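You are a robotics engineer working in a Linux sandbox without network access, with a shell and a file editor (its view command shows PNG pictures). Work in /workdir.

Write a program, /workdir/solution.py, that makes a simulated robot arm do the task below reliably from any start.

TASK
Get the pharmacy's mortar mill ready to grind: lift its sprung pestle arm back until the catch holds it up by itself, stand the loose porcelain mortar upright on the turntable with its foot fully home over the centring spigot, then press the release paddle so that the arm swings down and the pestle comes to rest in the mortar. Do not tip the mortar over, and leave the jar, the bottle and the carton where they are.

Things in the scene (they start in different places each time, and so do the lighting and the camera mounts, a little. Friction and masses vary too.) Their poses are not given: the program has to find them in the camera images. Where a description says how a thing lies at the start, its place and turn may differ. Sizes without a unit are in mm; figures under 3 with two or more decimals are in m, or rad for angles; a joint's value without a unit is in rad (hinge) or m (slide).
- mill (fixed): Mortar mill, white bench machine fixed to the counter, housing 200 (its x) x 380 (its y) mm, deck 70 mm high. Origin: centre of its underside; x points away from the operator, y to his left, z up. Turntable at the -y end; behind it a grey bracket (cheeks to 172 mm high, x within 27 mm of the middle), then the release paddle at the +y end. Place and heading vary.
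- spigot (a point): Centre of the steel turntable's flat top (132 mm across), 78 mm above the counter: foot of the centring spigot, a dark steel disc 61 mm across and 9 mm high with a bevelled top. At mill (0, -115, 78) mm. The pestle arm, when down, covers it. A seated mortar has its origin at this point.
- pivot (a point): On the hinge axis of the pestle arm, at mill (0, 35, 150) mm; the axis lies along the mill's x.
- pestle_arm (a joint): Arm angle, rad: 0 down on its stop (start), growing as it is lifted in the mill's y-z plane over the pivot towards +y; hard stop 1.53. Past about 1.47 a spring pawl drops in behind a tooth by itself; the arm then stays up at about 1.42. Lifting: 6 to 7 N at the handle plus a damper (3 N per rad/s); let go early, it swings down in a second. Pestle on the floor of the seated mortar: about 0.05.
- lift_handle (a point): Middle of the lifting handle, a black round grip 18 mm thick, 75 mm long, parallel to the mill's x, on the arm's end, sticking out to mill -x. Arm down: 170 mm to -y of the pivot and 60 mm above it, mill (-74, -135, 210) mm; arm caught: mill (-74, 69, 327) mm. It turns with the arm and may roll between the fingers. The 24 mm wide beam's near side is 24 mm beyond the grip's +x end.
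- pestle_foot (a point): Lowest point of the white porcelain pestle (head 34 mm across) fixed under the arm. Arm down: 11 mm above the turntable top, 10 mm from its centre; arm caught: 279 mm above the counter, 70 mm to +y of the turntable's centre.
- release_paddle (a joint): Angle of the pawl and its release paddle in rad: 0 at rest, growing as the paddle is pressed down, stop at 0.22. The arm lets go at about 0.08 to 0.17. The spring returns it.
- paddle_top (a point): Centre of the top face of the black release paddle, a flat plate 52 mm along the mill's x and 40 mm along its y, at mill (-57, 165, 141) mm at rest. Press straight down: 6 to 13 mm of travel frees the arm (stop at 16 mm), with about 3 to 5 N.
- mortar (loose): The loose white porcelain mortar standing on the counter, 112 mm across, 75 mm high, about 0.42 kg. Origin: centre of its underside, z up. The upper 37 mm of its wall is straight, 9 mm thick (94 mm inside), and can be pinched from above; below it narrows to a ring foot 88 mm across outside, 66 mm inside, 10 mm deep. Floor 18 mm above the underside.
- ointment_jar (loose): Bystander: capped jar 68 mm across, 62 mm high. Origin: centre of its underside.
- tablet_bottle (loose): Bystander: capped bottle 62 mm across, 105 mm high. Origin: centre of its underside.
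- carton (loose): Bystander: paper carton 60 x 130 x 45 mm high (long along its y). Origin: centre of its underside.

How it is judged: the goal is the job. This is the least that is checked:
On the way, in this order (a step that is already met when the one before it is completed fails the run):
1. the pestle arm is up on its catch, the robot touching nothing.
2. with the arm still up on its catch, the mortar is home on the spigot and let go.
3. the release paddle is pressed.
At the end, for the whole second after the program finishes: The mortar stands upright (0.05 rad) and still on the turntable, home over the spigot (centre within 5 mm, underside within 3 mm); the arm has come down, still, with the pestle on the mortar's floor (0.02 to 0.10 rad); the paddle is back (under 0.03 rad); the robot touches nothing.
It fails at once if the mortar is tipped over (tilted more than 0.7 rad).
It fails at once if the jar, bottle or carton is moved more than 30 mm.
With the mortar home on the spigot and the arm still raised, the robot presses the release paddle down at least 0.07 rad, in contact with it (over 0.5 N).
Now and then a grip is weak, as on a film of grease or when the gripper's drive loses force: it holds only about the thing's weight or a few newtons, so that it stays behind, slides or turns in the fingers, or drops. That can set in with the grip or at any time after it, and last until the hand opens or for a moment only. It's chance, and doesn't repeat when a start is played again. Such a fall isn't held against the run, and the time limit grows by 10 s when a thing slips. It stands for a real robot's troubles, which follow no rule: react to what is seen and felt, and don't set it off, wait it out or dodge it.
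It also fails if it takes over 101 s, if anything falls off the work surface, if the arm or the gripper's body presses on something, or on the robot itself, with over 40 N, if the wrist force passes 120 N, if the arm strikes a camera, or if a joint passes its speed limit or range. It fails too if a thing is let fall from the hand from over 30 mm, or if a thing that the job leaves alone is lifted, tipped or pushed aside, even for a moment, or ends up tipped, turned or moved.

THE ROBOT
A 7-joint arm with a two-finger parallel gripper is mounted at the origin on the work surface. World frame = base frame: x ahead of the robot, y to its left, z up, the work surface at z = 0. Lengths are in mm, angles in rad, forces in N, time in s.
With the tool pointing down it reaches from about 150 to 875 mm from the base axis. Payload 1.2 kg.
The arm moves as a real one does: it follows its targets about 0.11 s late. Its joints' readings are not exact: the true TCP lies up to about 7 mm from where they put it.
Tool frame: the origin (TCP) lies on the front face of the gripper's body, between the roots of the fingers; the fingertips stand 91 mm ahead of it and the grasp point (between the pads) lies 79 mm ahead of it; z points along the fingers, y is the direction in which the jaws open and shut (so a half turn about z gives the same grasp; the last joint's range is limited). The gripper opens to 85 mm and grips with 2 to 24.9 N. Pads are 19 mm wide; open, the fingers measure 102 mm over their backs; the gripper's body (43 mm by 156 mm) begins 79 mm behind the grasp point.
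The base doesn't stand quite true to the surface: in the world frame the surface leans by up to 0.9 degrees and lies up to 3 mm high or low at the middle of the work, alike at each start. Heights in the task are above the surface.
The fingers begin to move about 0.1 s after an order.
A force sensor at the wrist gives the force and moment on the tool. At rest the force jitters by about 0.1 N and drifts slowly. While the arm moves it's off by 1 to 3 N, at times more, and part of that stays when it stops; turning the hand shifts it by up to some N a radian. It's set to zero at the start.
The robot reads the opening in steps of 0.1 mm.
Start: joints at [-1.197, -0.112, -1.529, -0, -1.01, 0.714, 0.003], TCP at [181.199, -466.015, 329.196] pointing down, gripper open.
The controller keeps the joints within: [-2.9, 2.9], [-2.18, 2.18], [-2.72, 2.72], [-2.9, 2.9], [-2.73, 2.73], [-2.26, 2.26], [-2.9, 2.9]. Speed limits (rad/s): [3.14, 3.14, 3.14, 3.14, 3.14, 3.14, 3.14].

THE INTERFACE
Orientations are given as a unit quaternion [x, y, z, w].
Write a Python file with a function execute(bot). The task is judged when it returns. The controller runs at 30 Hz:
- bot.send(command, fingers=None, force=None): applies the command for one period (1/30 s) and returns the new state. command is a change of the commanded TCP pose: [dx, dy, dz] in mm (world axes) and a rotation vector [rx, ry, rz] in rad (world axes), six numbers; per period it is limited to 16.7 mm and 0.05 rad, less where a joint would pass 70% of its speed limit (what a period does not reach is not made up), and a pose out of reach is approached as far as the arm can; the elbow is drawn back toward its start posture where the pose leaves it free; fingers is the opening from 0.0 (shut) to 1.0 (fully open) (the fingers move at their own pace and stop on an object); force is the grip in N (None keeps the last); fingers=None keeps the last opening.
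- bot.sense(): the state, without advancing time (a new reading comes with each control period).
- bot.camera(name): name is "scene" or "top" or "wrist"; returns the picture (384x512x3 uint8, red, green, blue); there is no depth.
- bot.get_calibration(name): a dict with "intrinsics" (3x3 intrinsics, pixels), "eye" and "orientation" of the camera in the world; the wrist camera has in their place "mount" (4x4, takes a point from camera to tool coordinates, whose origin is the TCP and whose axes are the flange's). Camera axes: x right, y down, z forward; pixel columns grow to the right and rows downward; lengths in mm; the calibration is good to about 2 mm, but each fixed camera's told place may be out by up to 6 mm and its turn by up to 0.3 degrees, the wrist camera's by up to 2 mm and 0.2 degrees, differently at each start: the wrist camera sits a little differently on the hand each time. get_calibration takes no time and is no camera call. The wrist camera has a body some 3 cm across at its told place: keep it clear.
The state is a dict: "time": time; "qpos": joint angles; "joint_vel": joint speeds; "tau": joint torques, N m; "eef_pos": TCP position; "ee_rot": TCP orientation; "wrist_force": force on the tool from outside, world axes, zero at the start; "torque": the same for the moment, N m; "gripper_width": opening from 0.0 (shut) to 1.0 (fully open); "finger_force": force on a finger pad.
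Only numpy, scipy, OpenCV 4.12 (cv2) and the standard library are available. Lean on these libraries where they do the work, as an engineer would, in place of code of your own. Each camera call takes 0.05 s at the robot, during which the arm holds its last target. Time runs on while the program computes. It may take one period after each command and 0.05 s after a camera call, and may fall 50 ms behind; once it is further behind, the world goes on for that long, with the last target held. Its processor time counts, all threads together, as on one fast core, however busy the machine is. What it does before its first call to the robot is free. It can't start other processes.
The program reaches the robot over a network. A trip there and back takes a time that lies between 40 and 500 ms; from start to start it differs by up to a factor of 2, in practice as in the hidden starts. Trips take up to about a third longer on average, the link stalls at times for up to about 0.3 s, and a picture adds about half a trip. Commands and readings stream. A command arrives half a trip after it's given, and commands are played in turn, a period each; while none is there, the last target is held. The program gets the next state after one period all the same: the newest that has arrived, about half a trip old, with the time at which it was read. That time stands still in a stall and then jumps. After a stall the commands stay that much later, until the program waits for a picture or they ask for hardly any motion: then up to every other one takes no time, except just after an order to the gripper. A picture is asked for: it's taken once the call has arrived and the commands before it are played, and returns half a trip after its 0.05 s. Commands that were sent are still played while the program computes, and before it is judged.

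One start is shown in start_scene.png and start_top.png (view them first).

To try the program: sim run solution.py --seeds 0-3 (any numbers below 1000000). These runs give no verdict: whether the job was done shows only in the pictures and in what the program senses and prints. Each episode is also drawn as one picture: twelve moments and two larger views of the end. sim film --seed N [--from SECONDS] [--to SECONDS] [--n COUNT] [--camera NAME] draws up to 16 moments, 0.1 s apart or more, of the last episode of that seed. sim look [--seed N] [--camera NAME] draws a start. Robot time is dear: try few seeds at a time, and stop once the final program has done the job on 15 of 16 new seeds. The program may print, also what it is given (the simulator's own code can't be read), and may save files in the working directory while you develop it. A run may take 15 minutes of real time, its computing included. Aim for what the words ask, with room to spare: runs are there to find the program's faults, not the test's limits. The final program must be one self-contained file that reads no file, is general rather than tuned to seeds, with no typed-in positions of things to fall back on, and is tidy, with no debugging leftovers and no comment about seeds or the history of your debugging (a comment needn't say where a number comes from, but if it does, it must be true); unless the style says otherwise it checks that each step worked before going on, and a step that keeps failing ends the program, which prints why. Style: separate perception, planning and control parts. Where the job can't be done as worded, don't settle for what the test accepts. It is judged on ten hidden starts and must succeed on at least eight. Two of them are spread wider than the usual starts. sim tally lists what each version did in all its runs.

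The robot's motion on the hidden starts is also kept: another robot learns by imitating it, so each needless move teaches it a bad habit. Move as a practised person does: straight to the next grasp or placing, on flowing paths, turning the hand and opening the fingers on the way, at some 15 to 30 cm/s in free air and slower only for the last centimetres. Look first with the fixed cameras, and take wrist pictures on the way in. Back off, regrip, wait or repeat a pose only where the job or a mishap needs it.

View /workdir/start_scene.png

View /workdir/start_top.png

```bash
cd /workdir; ls -la; sim --help; sim run --help; sim look --help; sim film --help; nproc; python3 -V
```

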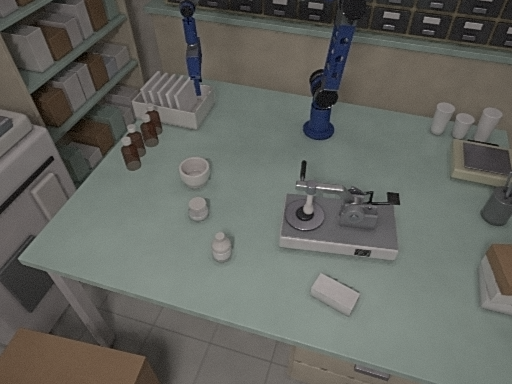

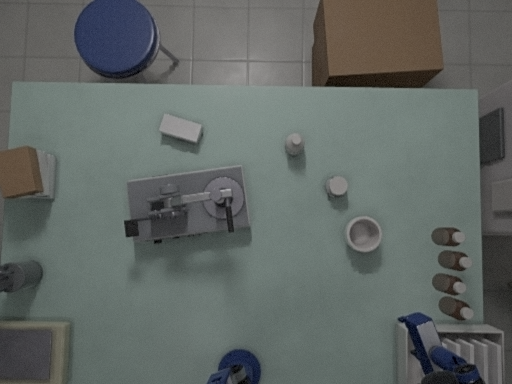

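```text
total 532
drwxr-xr-x  3 agent agent   4096 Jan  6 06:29 .
drwxr-xr-x 23 root  root    4096 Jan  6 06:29 ..
drwxr-xr-x  2 agent agent   4096 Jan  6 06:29 pics
-rw-r--r--  1 agent agent 280870 Jan  1  1970 start_scene.png
-rw-r--r--  1 agent agent 248438 Jan  1  1970 start_top.png
usage: sim [-h] {run,look,film,tally} ...

positional arguments:
  {run,look,film,tally}

options:
  -h, --help            show this help message and exit
usage: sim run [-h] [--seeds SEEDS] [--film] program

positional arguments:
  program

options:
  -h, --help     show this help message and exit
  --seeds SEEDS
  --film
usage: sim look [-h] [--seed SEED] [--camera CAMERA]

options:
  -h, --help       show this help message and exit
  --seed SEED
  --camera CAMERA
usage: sim film [-h] [--seed SEED] [--from START] [--to STOP] [--n N]
                [--camera CAMERA]

options:
  -h, --help       show this help message and exit
  --seed SEED
  --from START
  --to STOP
  --n N
  --camera CAMERA
4
Python 3.13.15
```

```bash
cd /workdir; mkdir -p dev data; cat > dev/probe.py <<'E'
import numpy as np, cv2, pickle, time, os
def execute(bot):
    s=bot.sense(); print(s)
    d={}
    for n in ('scene','top','wrist'):
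        d[n]=(bot.camera(n),bot.get_calibration(n)); print(n,d[n][1], bot.sense()['time'])
    d['s']=s
    k=len(os.listdir('/workdir/data'))
    pickle.dump(d,open('/workdir/data/start%d.pkl'%k,'wb'))
    for i in range(10): print(bot.send([0]*6)['time'])
E
sim run dev/probe.py --seeds 0-1; ls pics data; sim look --seed 2; sim look --seed 2 --camera top; ls pics; python3 -c "import scipy,cv2;print(scipy.__version__,cv2.__version__)"; pip list 2>/dev/null
```

```text
seed 0: ran (2.33 s)
  peaks (forces smoothed over 0.04 s; joint_speed as a share of its limit): {'wrist_N': 0.11, 'joint_speed': 0.0}
  printed:
    {'time': 0.0, 'qpos': array([-1.1990542 , -0.10796498, -1.52939667,  0.00292749, -1.01572718,
            0.7110495 ,  0.00339076]), 'joint_vel': array([-0.0034129 , -0.00108691, -0.00238502, -0.00027869,  0.0011231 ,
            0.0052039 ,  0.00026853]), 'tau': array([ 1.18573089e-02, -1.28901224e+01,  1.80140279e+01, -2.97112229e-01,
            1.23629523e+00,  8.04968786e-02,  8.32219913e-03]), 'eef_pos': array([ 180.78247084, -465.31726289,  326.92581735]), 'ee_rot': array([ 0.56546373,  0.82476526,  0.00305762, -0.00191984]), 'wrist_force': array([0., 0., 0.]), 'torque': array([-0.00215695, -0.0013952 , -0.0032444 ]), 'finger_force': 0.0, 'gripper_width': 1.000543606712361}
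    scene {'intrinsics': array([[399.176715  ,   0.        , 263.72359488],
           [  0.        , 399.176715  , 191.46066837],
           [  0.        ,   0.        ,   1.        ]]), 'eye': array([1421.93068112,  166.52195124, 1111.27019398]), 'orientation': array([ 0.5715763 ,  0.73520798, -0.28768347, -0.22362466])} 0.1583
    top {'intrinsics': array([[410.77278913,   0.        , 257.56733292],
           [  0.        , 410.77278913, 195.82099216],
           [  0.        ,   0.        ,   1.        ]]), 'eye': array([ 439.15683235,  -62.24495279, 1355.35991337]), 'orientation': array([-0.7037747 ,  0.70866831, -0.03829174,  0.03200216])} 0.3667
    wrist {'intrinsics': array([[355.07699395,   0.        , 257.75391658],
           [  0.        , 355.07699395, 193.81364136],
           [  0.        ,   0.        ,   1.        ]]), 'mount': array([[ 7.69097283e-04,  9.58478280e-01,  2.85164507e-01,
            -7.70639495e+01],
           [-9.99999488e-01,  9.24787581e-04, -4.11313179e-04,
             2.97690540e+00],
           [-6.57951343e-04, -2.85164044e-01,  9.58478500e-01,
            -5.99868512e+01],
           [ 0.00000000e+00,  0.00000000e+00,  0.00000000e+00,
             1.00000000e+00]])} 0.5917
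    0.6167
    0.65
    0.6833
    0.7083
    0.7417
    0.7833
    0.8167
    0.8417
    0.8833
    0.9167
seed 1: ran (2.21 s)
  peaks (forces smoothed over 0.04 s; joint_speed as a share of its limit): {'wrist_N': 0.11, 'joint_speed': 0.0}
  printed:
    {'time': 0.0, 'qpos': array([-1.19902229, -0.10793574, -1.52944117,  0.00289572, -1.01571816,
            0.71113391,  0.00332768]), 'joint_vel': array([-2.94617716e-03,  9.84013623e-05,  3.70431768e-03,  2.48243657e-03,
            1.52373615e-03,  2.78123308e-03,  1.18292488e-03]), 'tau': array([ 1.30631814e-02, -1.28811496e+01,  1.80183415e+01, -2.86431070e-01,
            1.24428812e+00,  8.39430767e-02,  8.18170863e-03]), 'eef_pos': array([ 180.77966884, -465.29441134,  326.88820299]), 'ee_rot': array([ 0.56542643,  0.82479056,  0.00308665, -0.00199026]), 'wrist_force': array([0., 0., 0.]), 'torque': array([ 0.0032016 , -0.00732512,  0.00216721]), 'finger_force': 0.0, 'gripper_width': 1.000543606712361}
    scene {'intrinsics': array([[399.176715  ,   0.        , 263.72359488],
           [  0.        , 399.176715  , 191.46066837],
           [  0.        ,   0.        ,   1.        ]]), 'eye': array([1424.79283065,  144.84825377, 1073.04691389]), 'orientation': array([ 0.58187624,  0.72435392, -0.28824388, -0.23161802])} 0.1333
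    top {'intrinsics': array([[410.77278913,   0.        , 257.56733292],
           [  0.        , 410.77278913, 195.82099216],
           [  0.        ,   0.        ,   1.        ]]), 'eye': array([ 421.61311127,  -51.5298274 , 1376.31562355]), 'orientation': array([-0.69900877,  0.71305771, -0.0399206 ,  0.0366304 ])} 0.3083
    wrist {'intrinsics': array([[355.07699395,   0.        , 257.75391658],
           [  0.        , 355.07699395, 193.81364136],
           [  0.        ,   0.        ,   1.        ]]), 'mount': array([[ 7.69097283e-04,  9.58478280e-01,  2.85164507e-01,
            -7.70641246e+01],
           [-9.99999488e-01,  9.24787581e-04, -4.11313179e-04,
             2.97834858e+00],
           [-6.57951343e-04, -2.85164044e-01,  9.58478500e-01,
            -5.99875840e+01],
           [ 0.00000000e+00,  0.00000000e+00,  0.00000000e+00,
             1.00000000e+00]])} 0.4833
    0.5167
    0.5417
    0.5833
    0.6167
    0.65
    0.6833
    0.7167
    0.75
    0.7833
    0.8167
seed 0 drawn, picture: /workdir/pics/film_2_0.png
seed 1 drawn, picture: /workdir/pics/film_2_1.png
2 run
data:
start0.pkl
start1.pkl

pics:
film_2_0.png
film_2_1.png
picture: /workdir/pics/look_1.png
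picture: /workdir/pics/look_2.png
film_2_0.png
film_2_1.png
look_1.png
look_2.png
1.16.1 4.12.0
```

View /workdir/pics/film_2_0.png

```bash
cd /workdir; python3 -c "
import pickle,cv2,numpy as np
for k in (0,1):
    d=pickle.load(open(f'data/start{k}.pkl','rb'))
    for n in ('scene','top','wrist'):
        cv2.imwrite(f'pics/s{k}_{n}.png',cv2.resize(d[n][0][...,::-1],None,fx=3,fy=3,interpolation=cv2.INTER_CUBIC))
"; file pics/look*
```

View /workdir/pics/s0_top.png

View /workdir/pics/s0_scene.png

View /workdir/pics/s0_wrist.png

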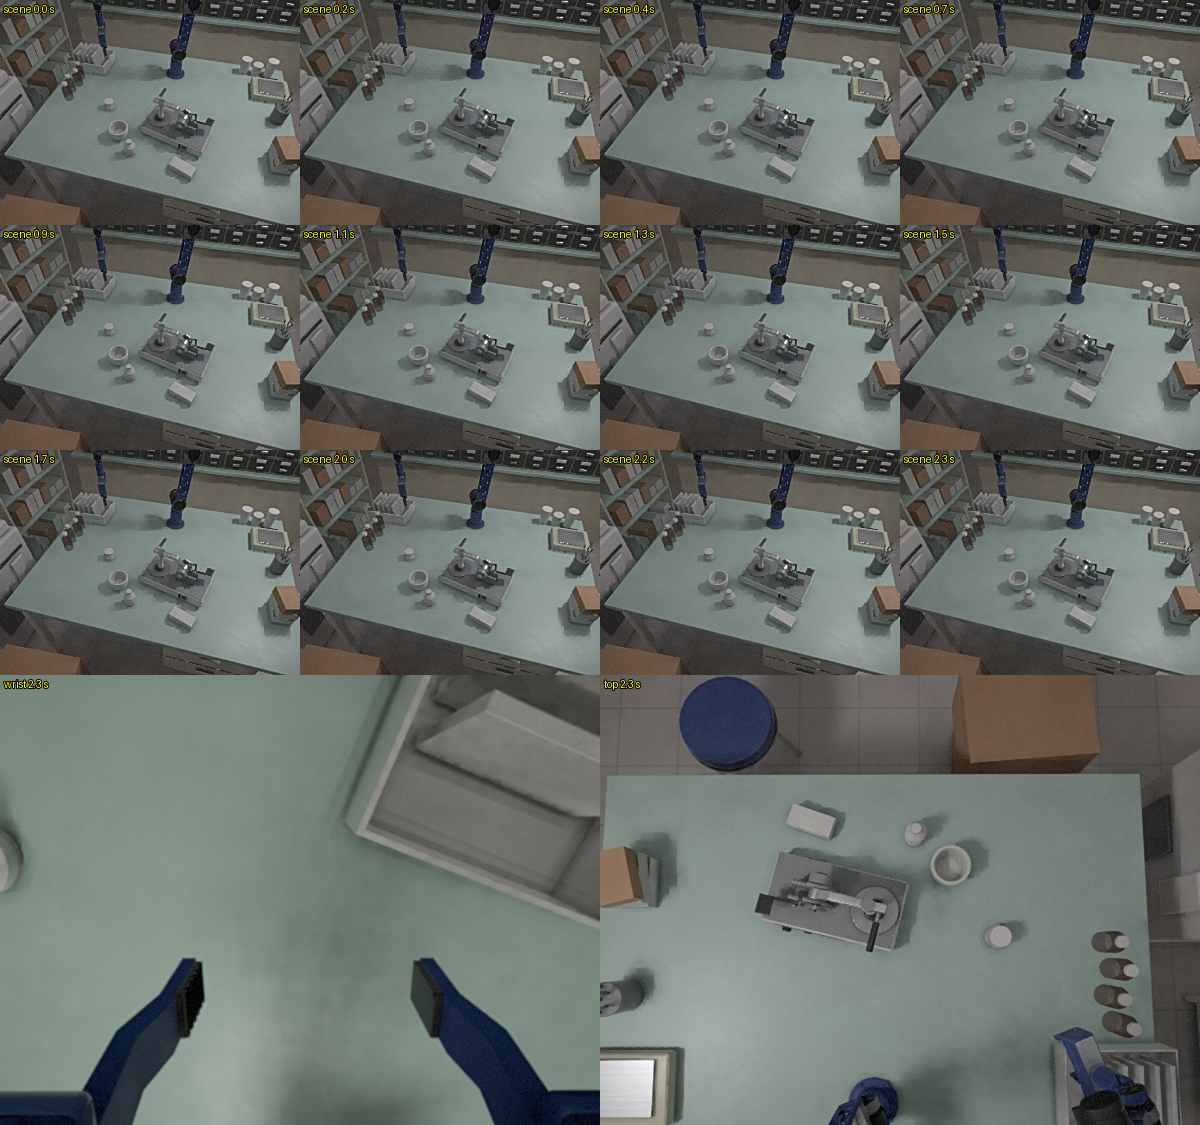

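```text
bash: file: command not found
```

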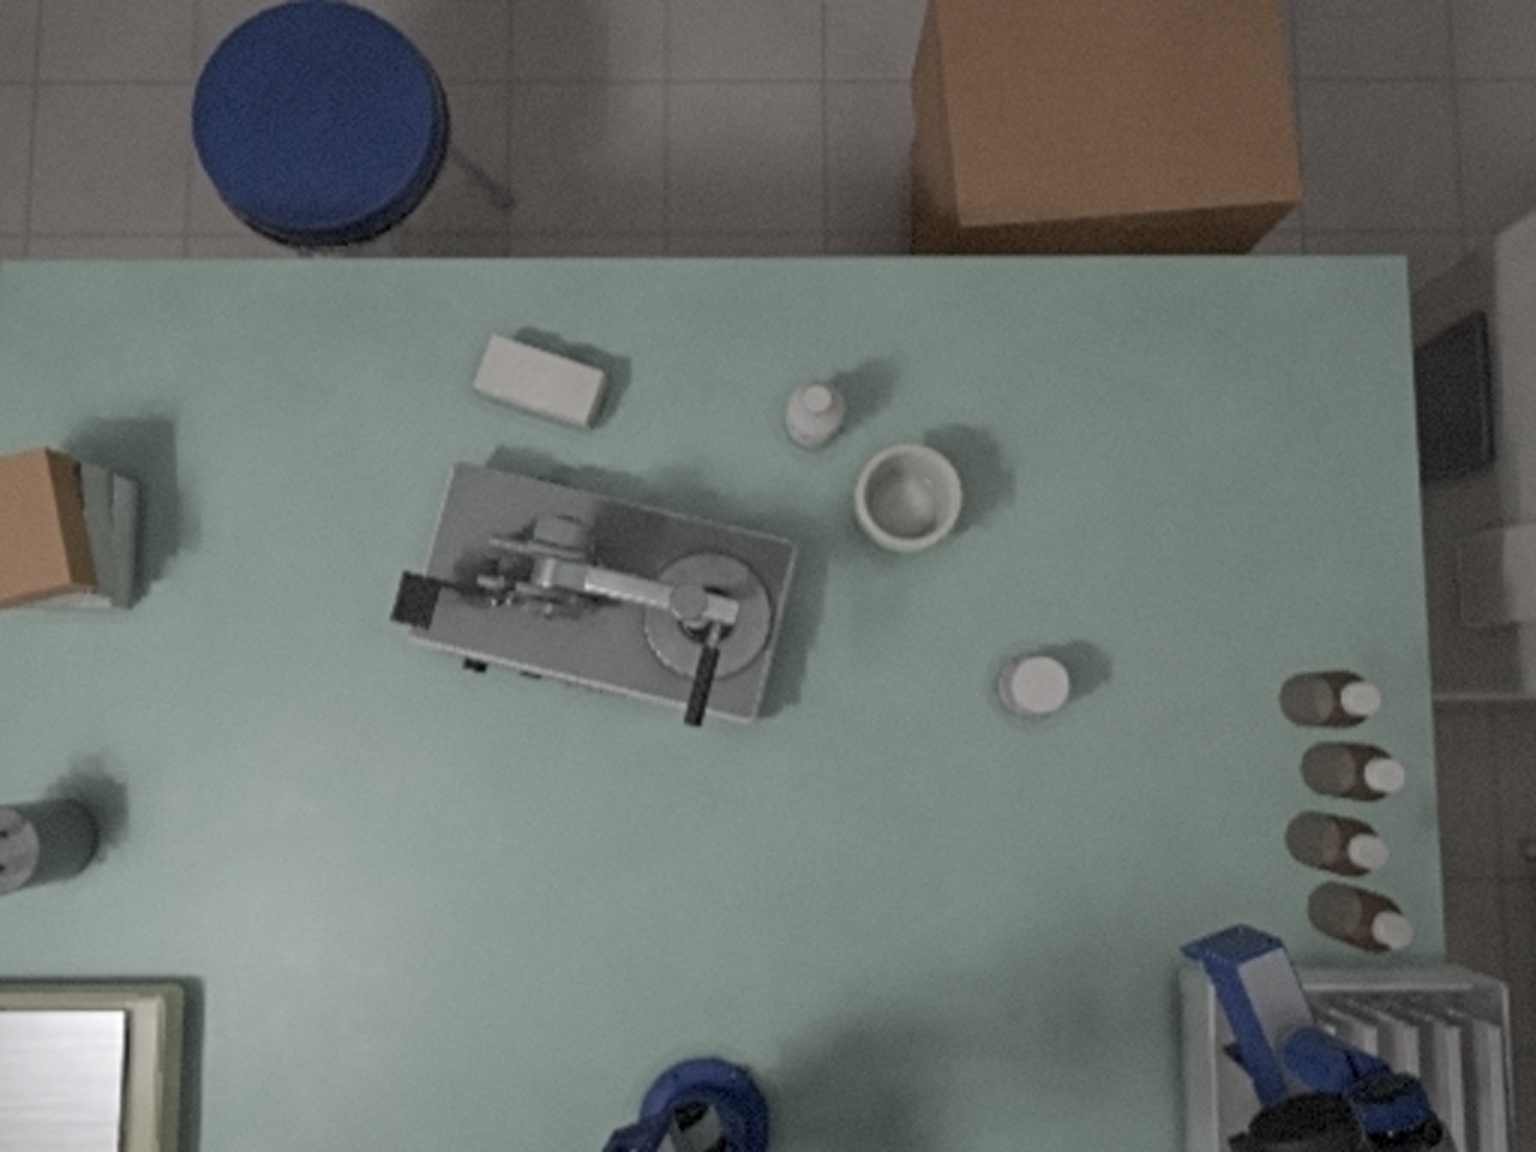

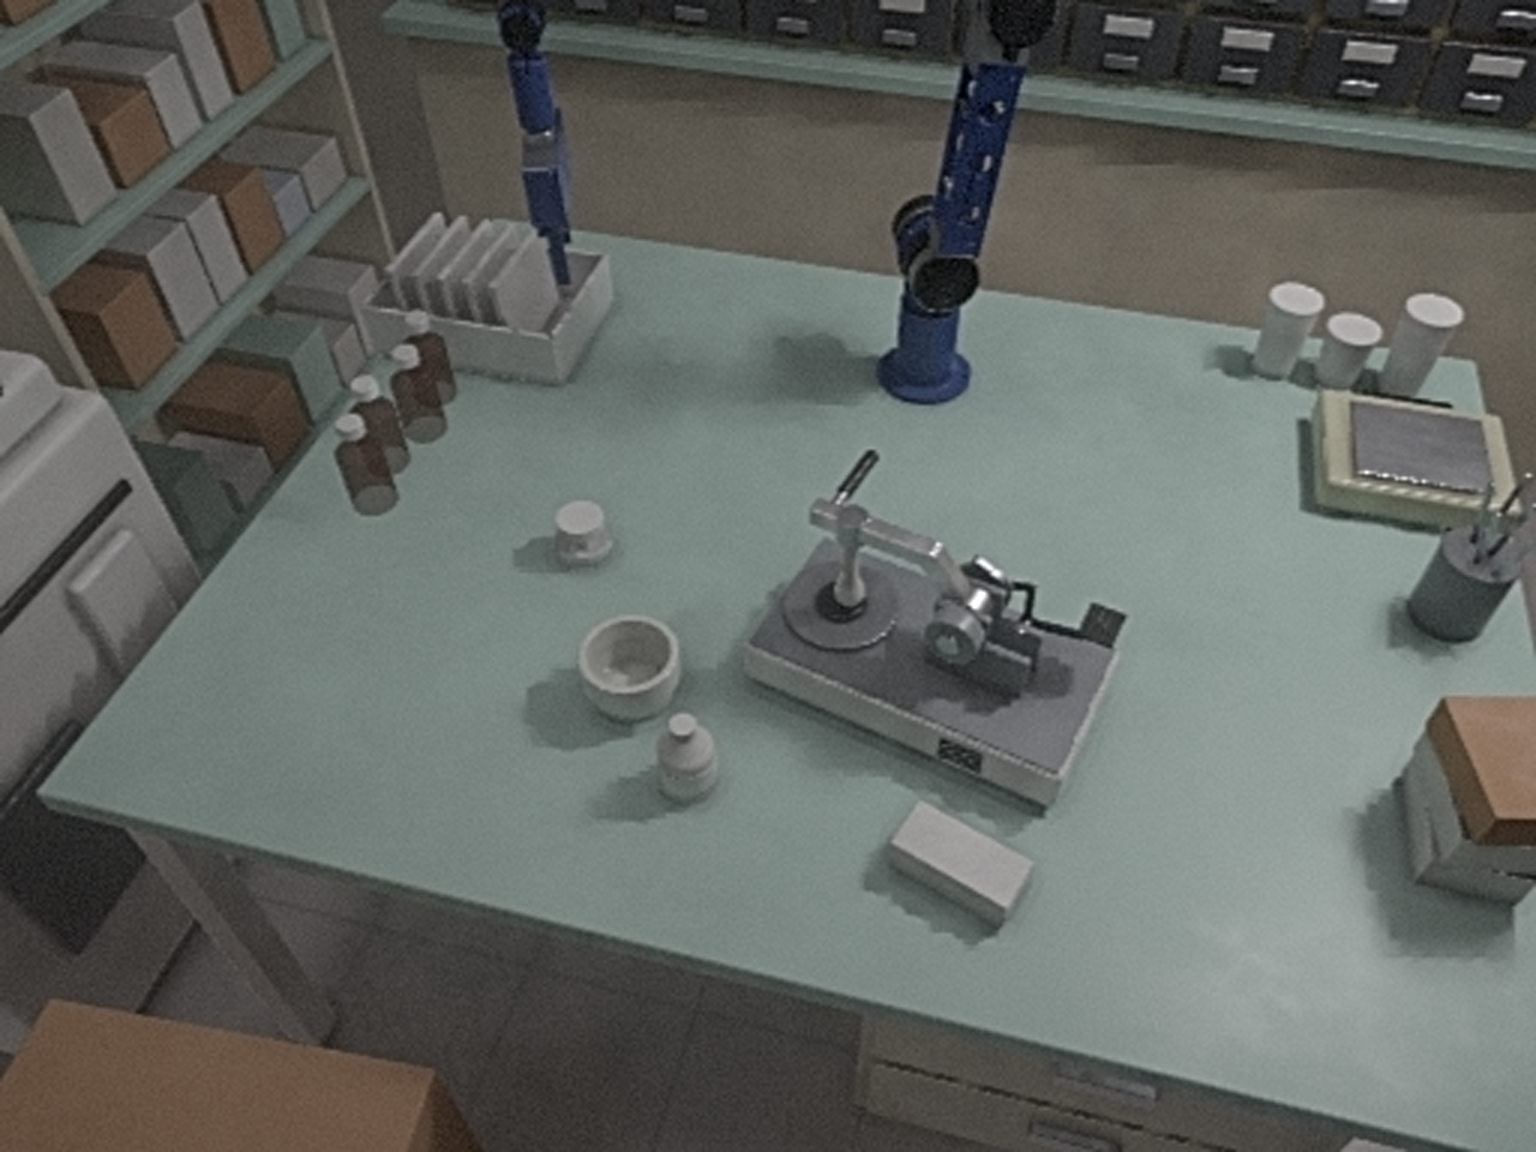

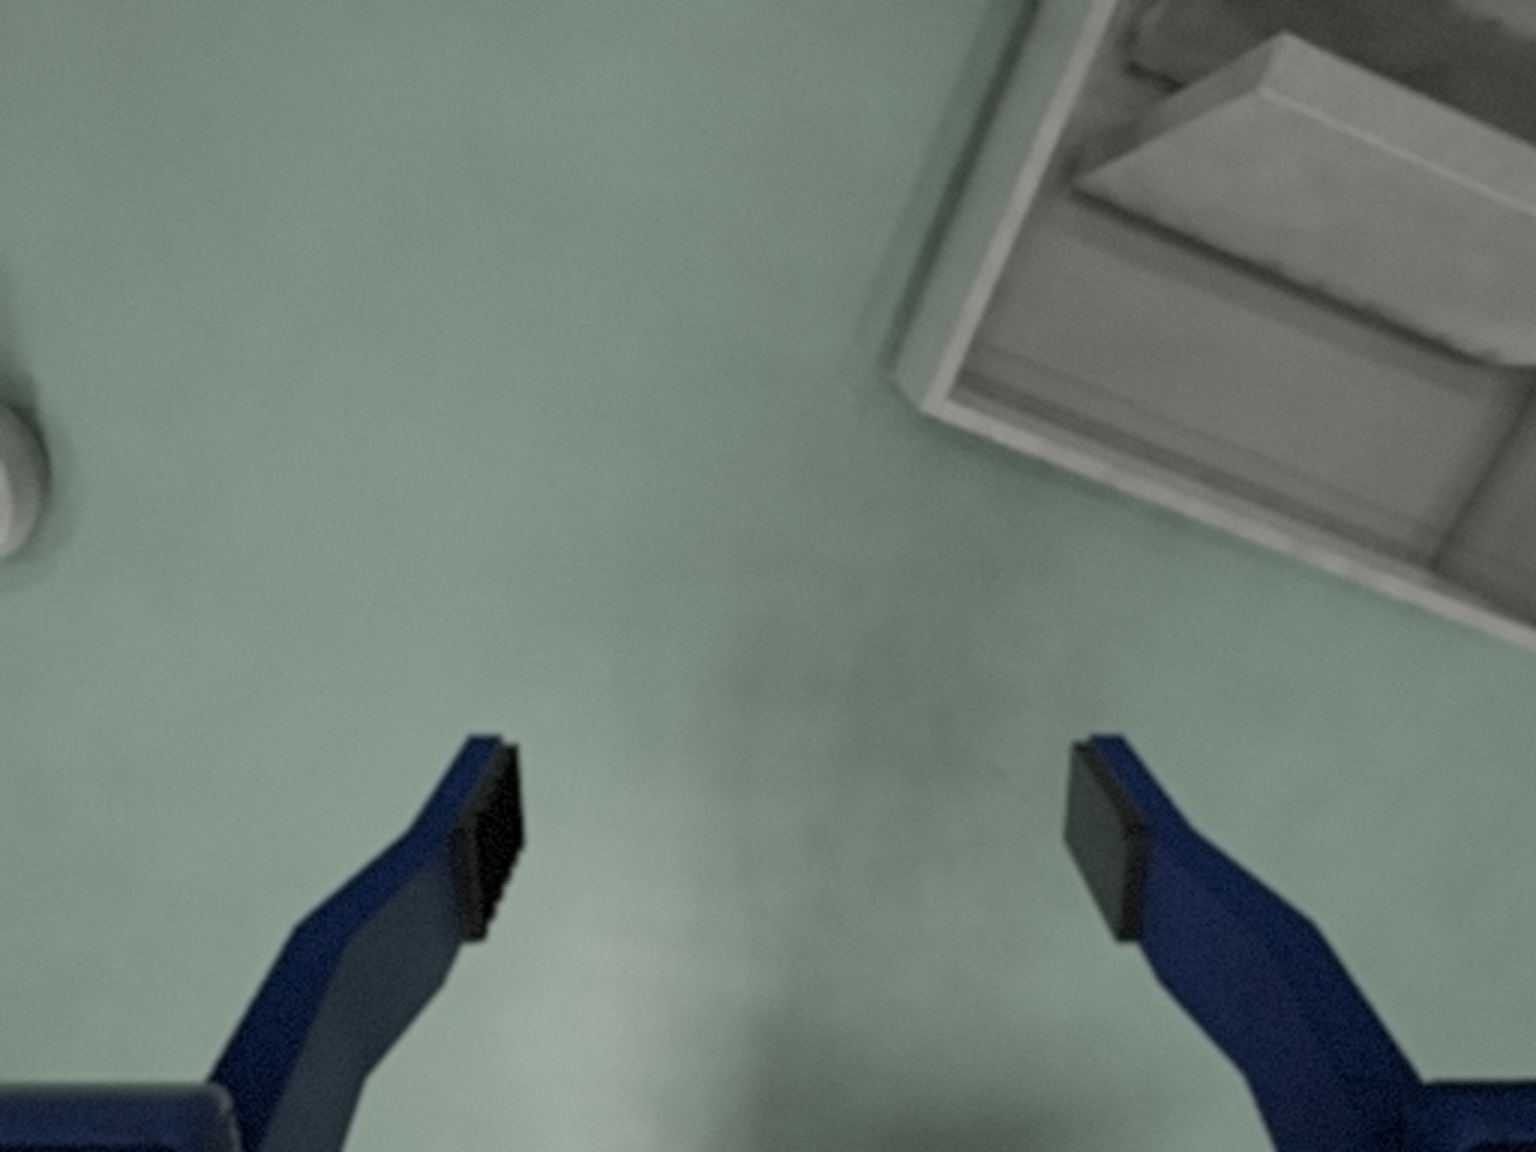

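```bash
cd /workdir; mkdir -p looks; for s in $(seq 3 26); do p=$(sim look --seed $s --camera top | awk '{print $2}'); mv $p looks/top$s.png; done; python3 -c "
import cv2,numpy as np
ims=[cv2.imread(f'looks/top{s}.png') for s in range(3,27)]
print(ims[0].shape)
ims=[cv2.resize(i,(512,384))[60:384,40:480] for i in ims]
cv2.imwrite('pics/m.png',np.vstack([np.hstack(ims[r*4:r*4+4]) for r in range(6)]))"
```

View /workdir/pics/m.png

```text
(384, 512, 3)
```

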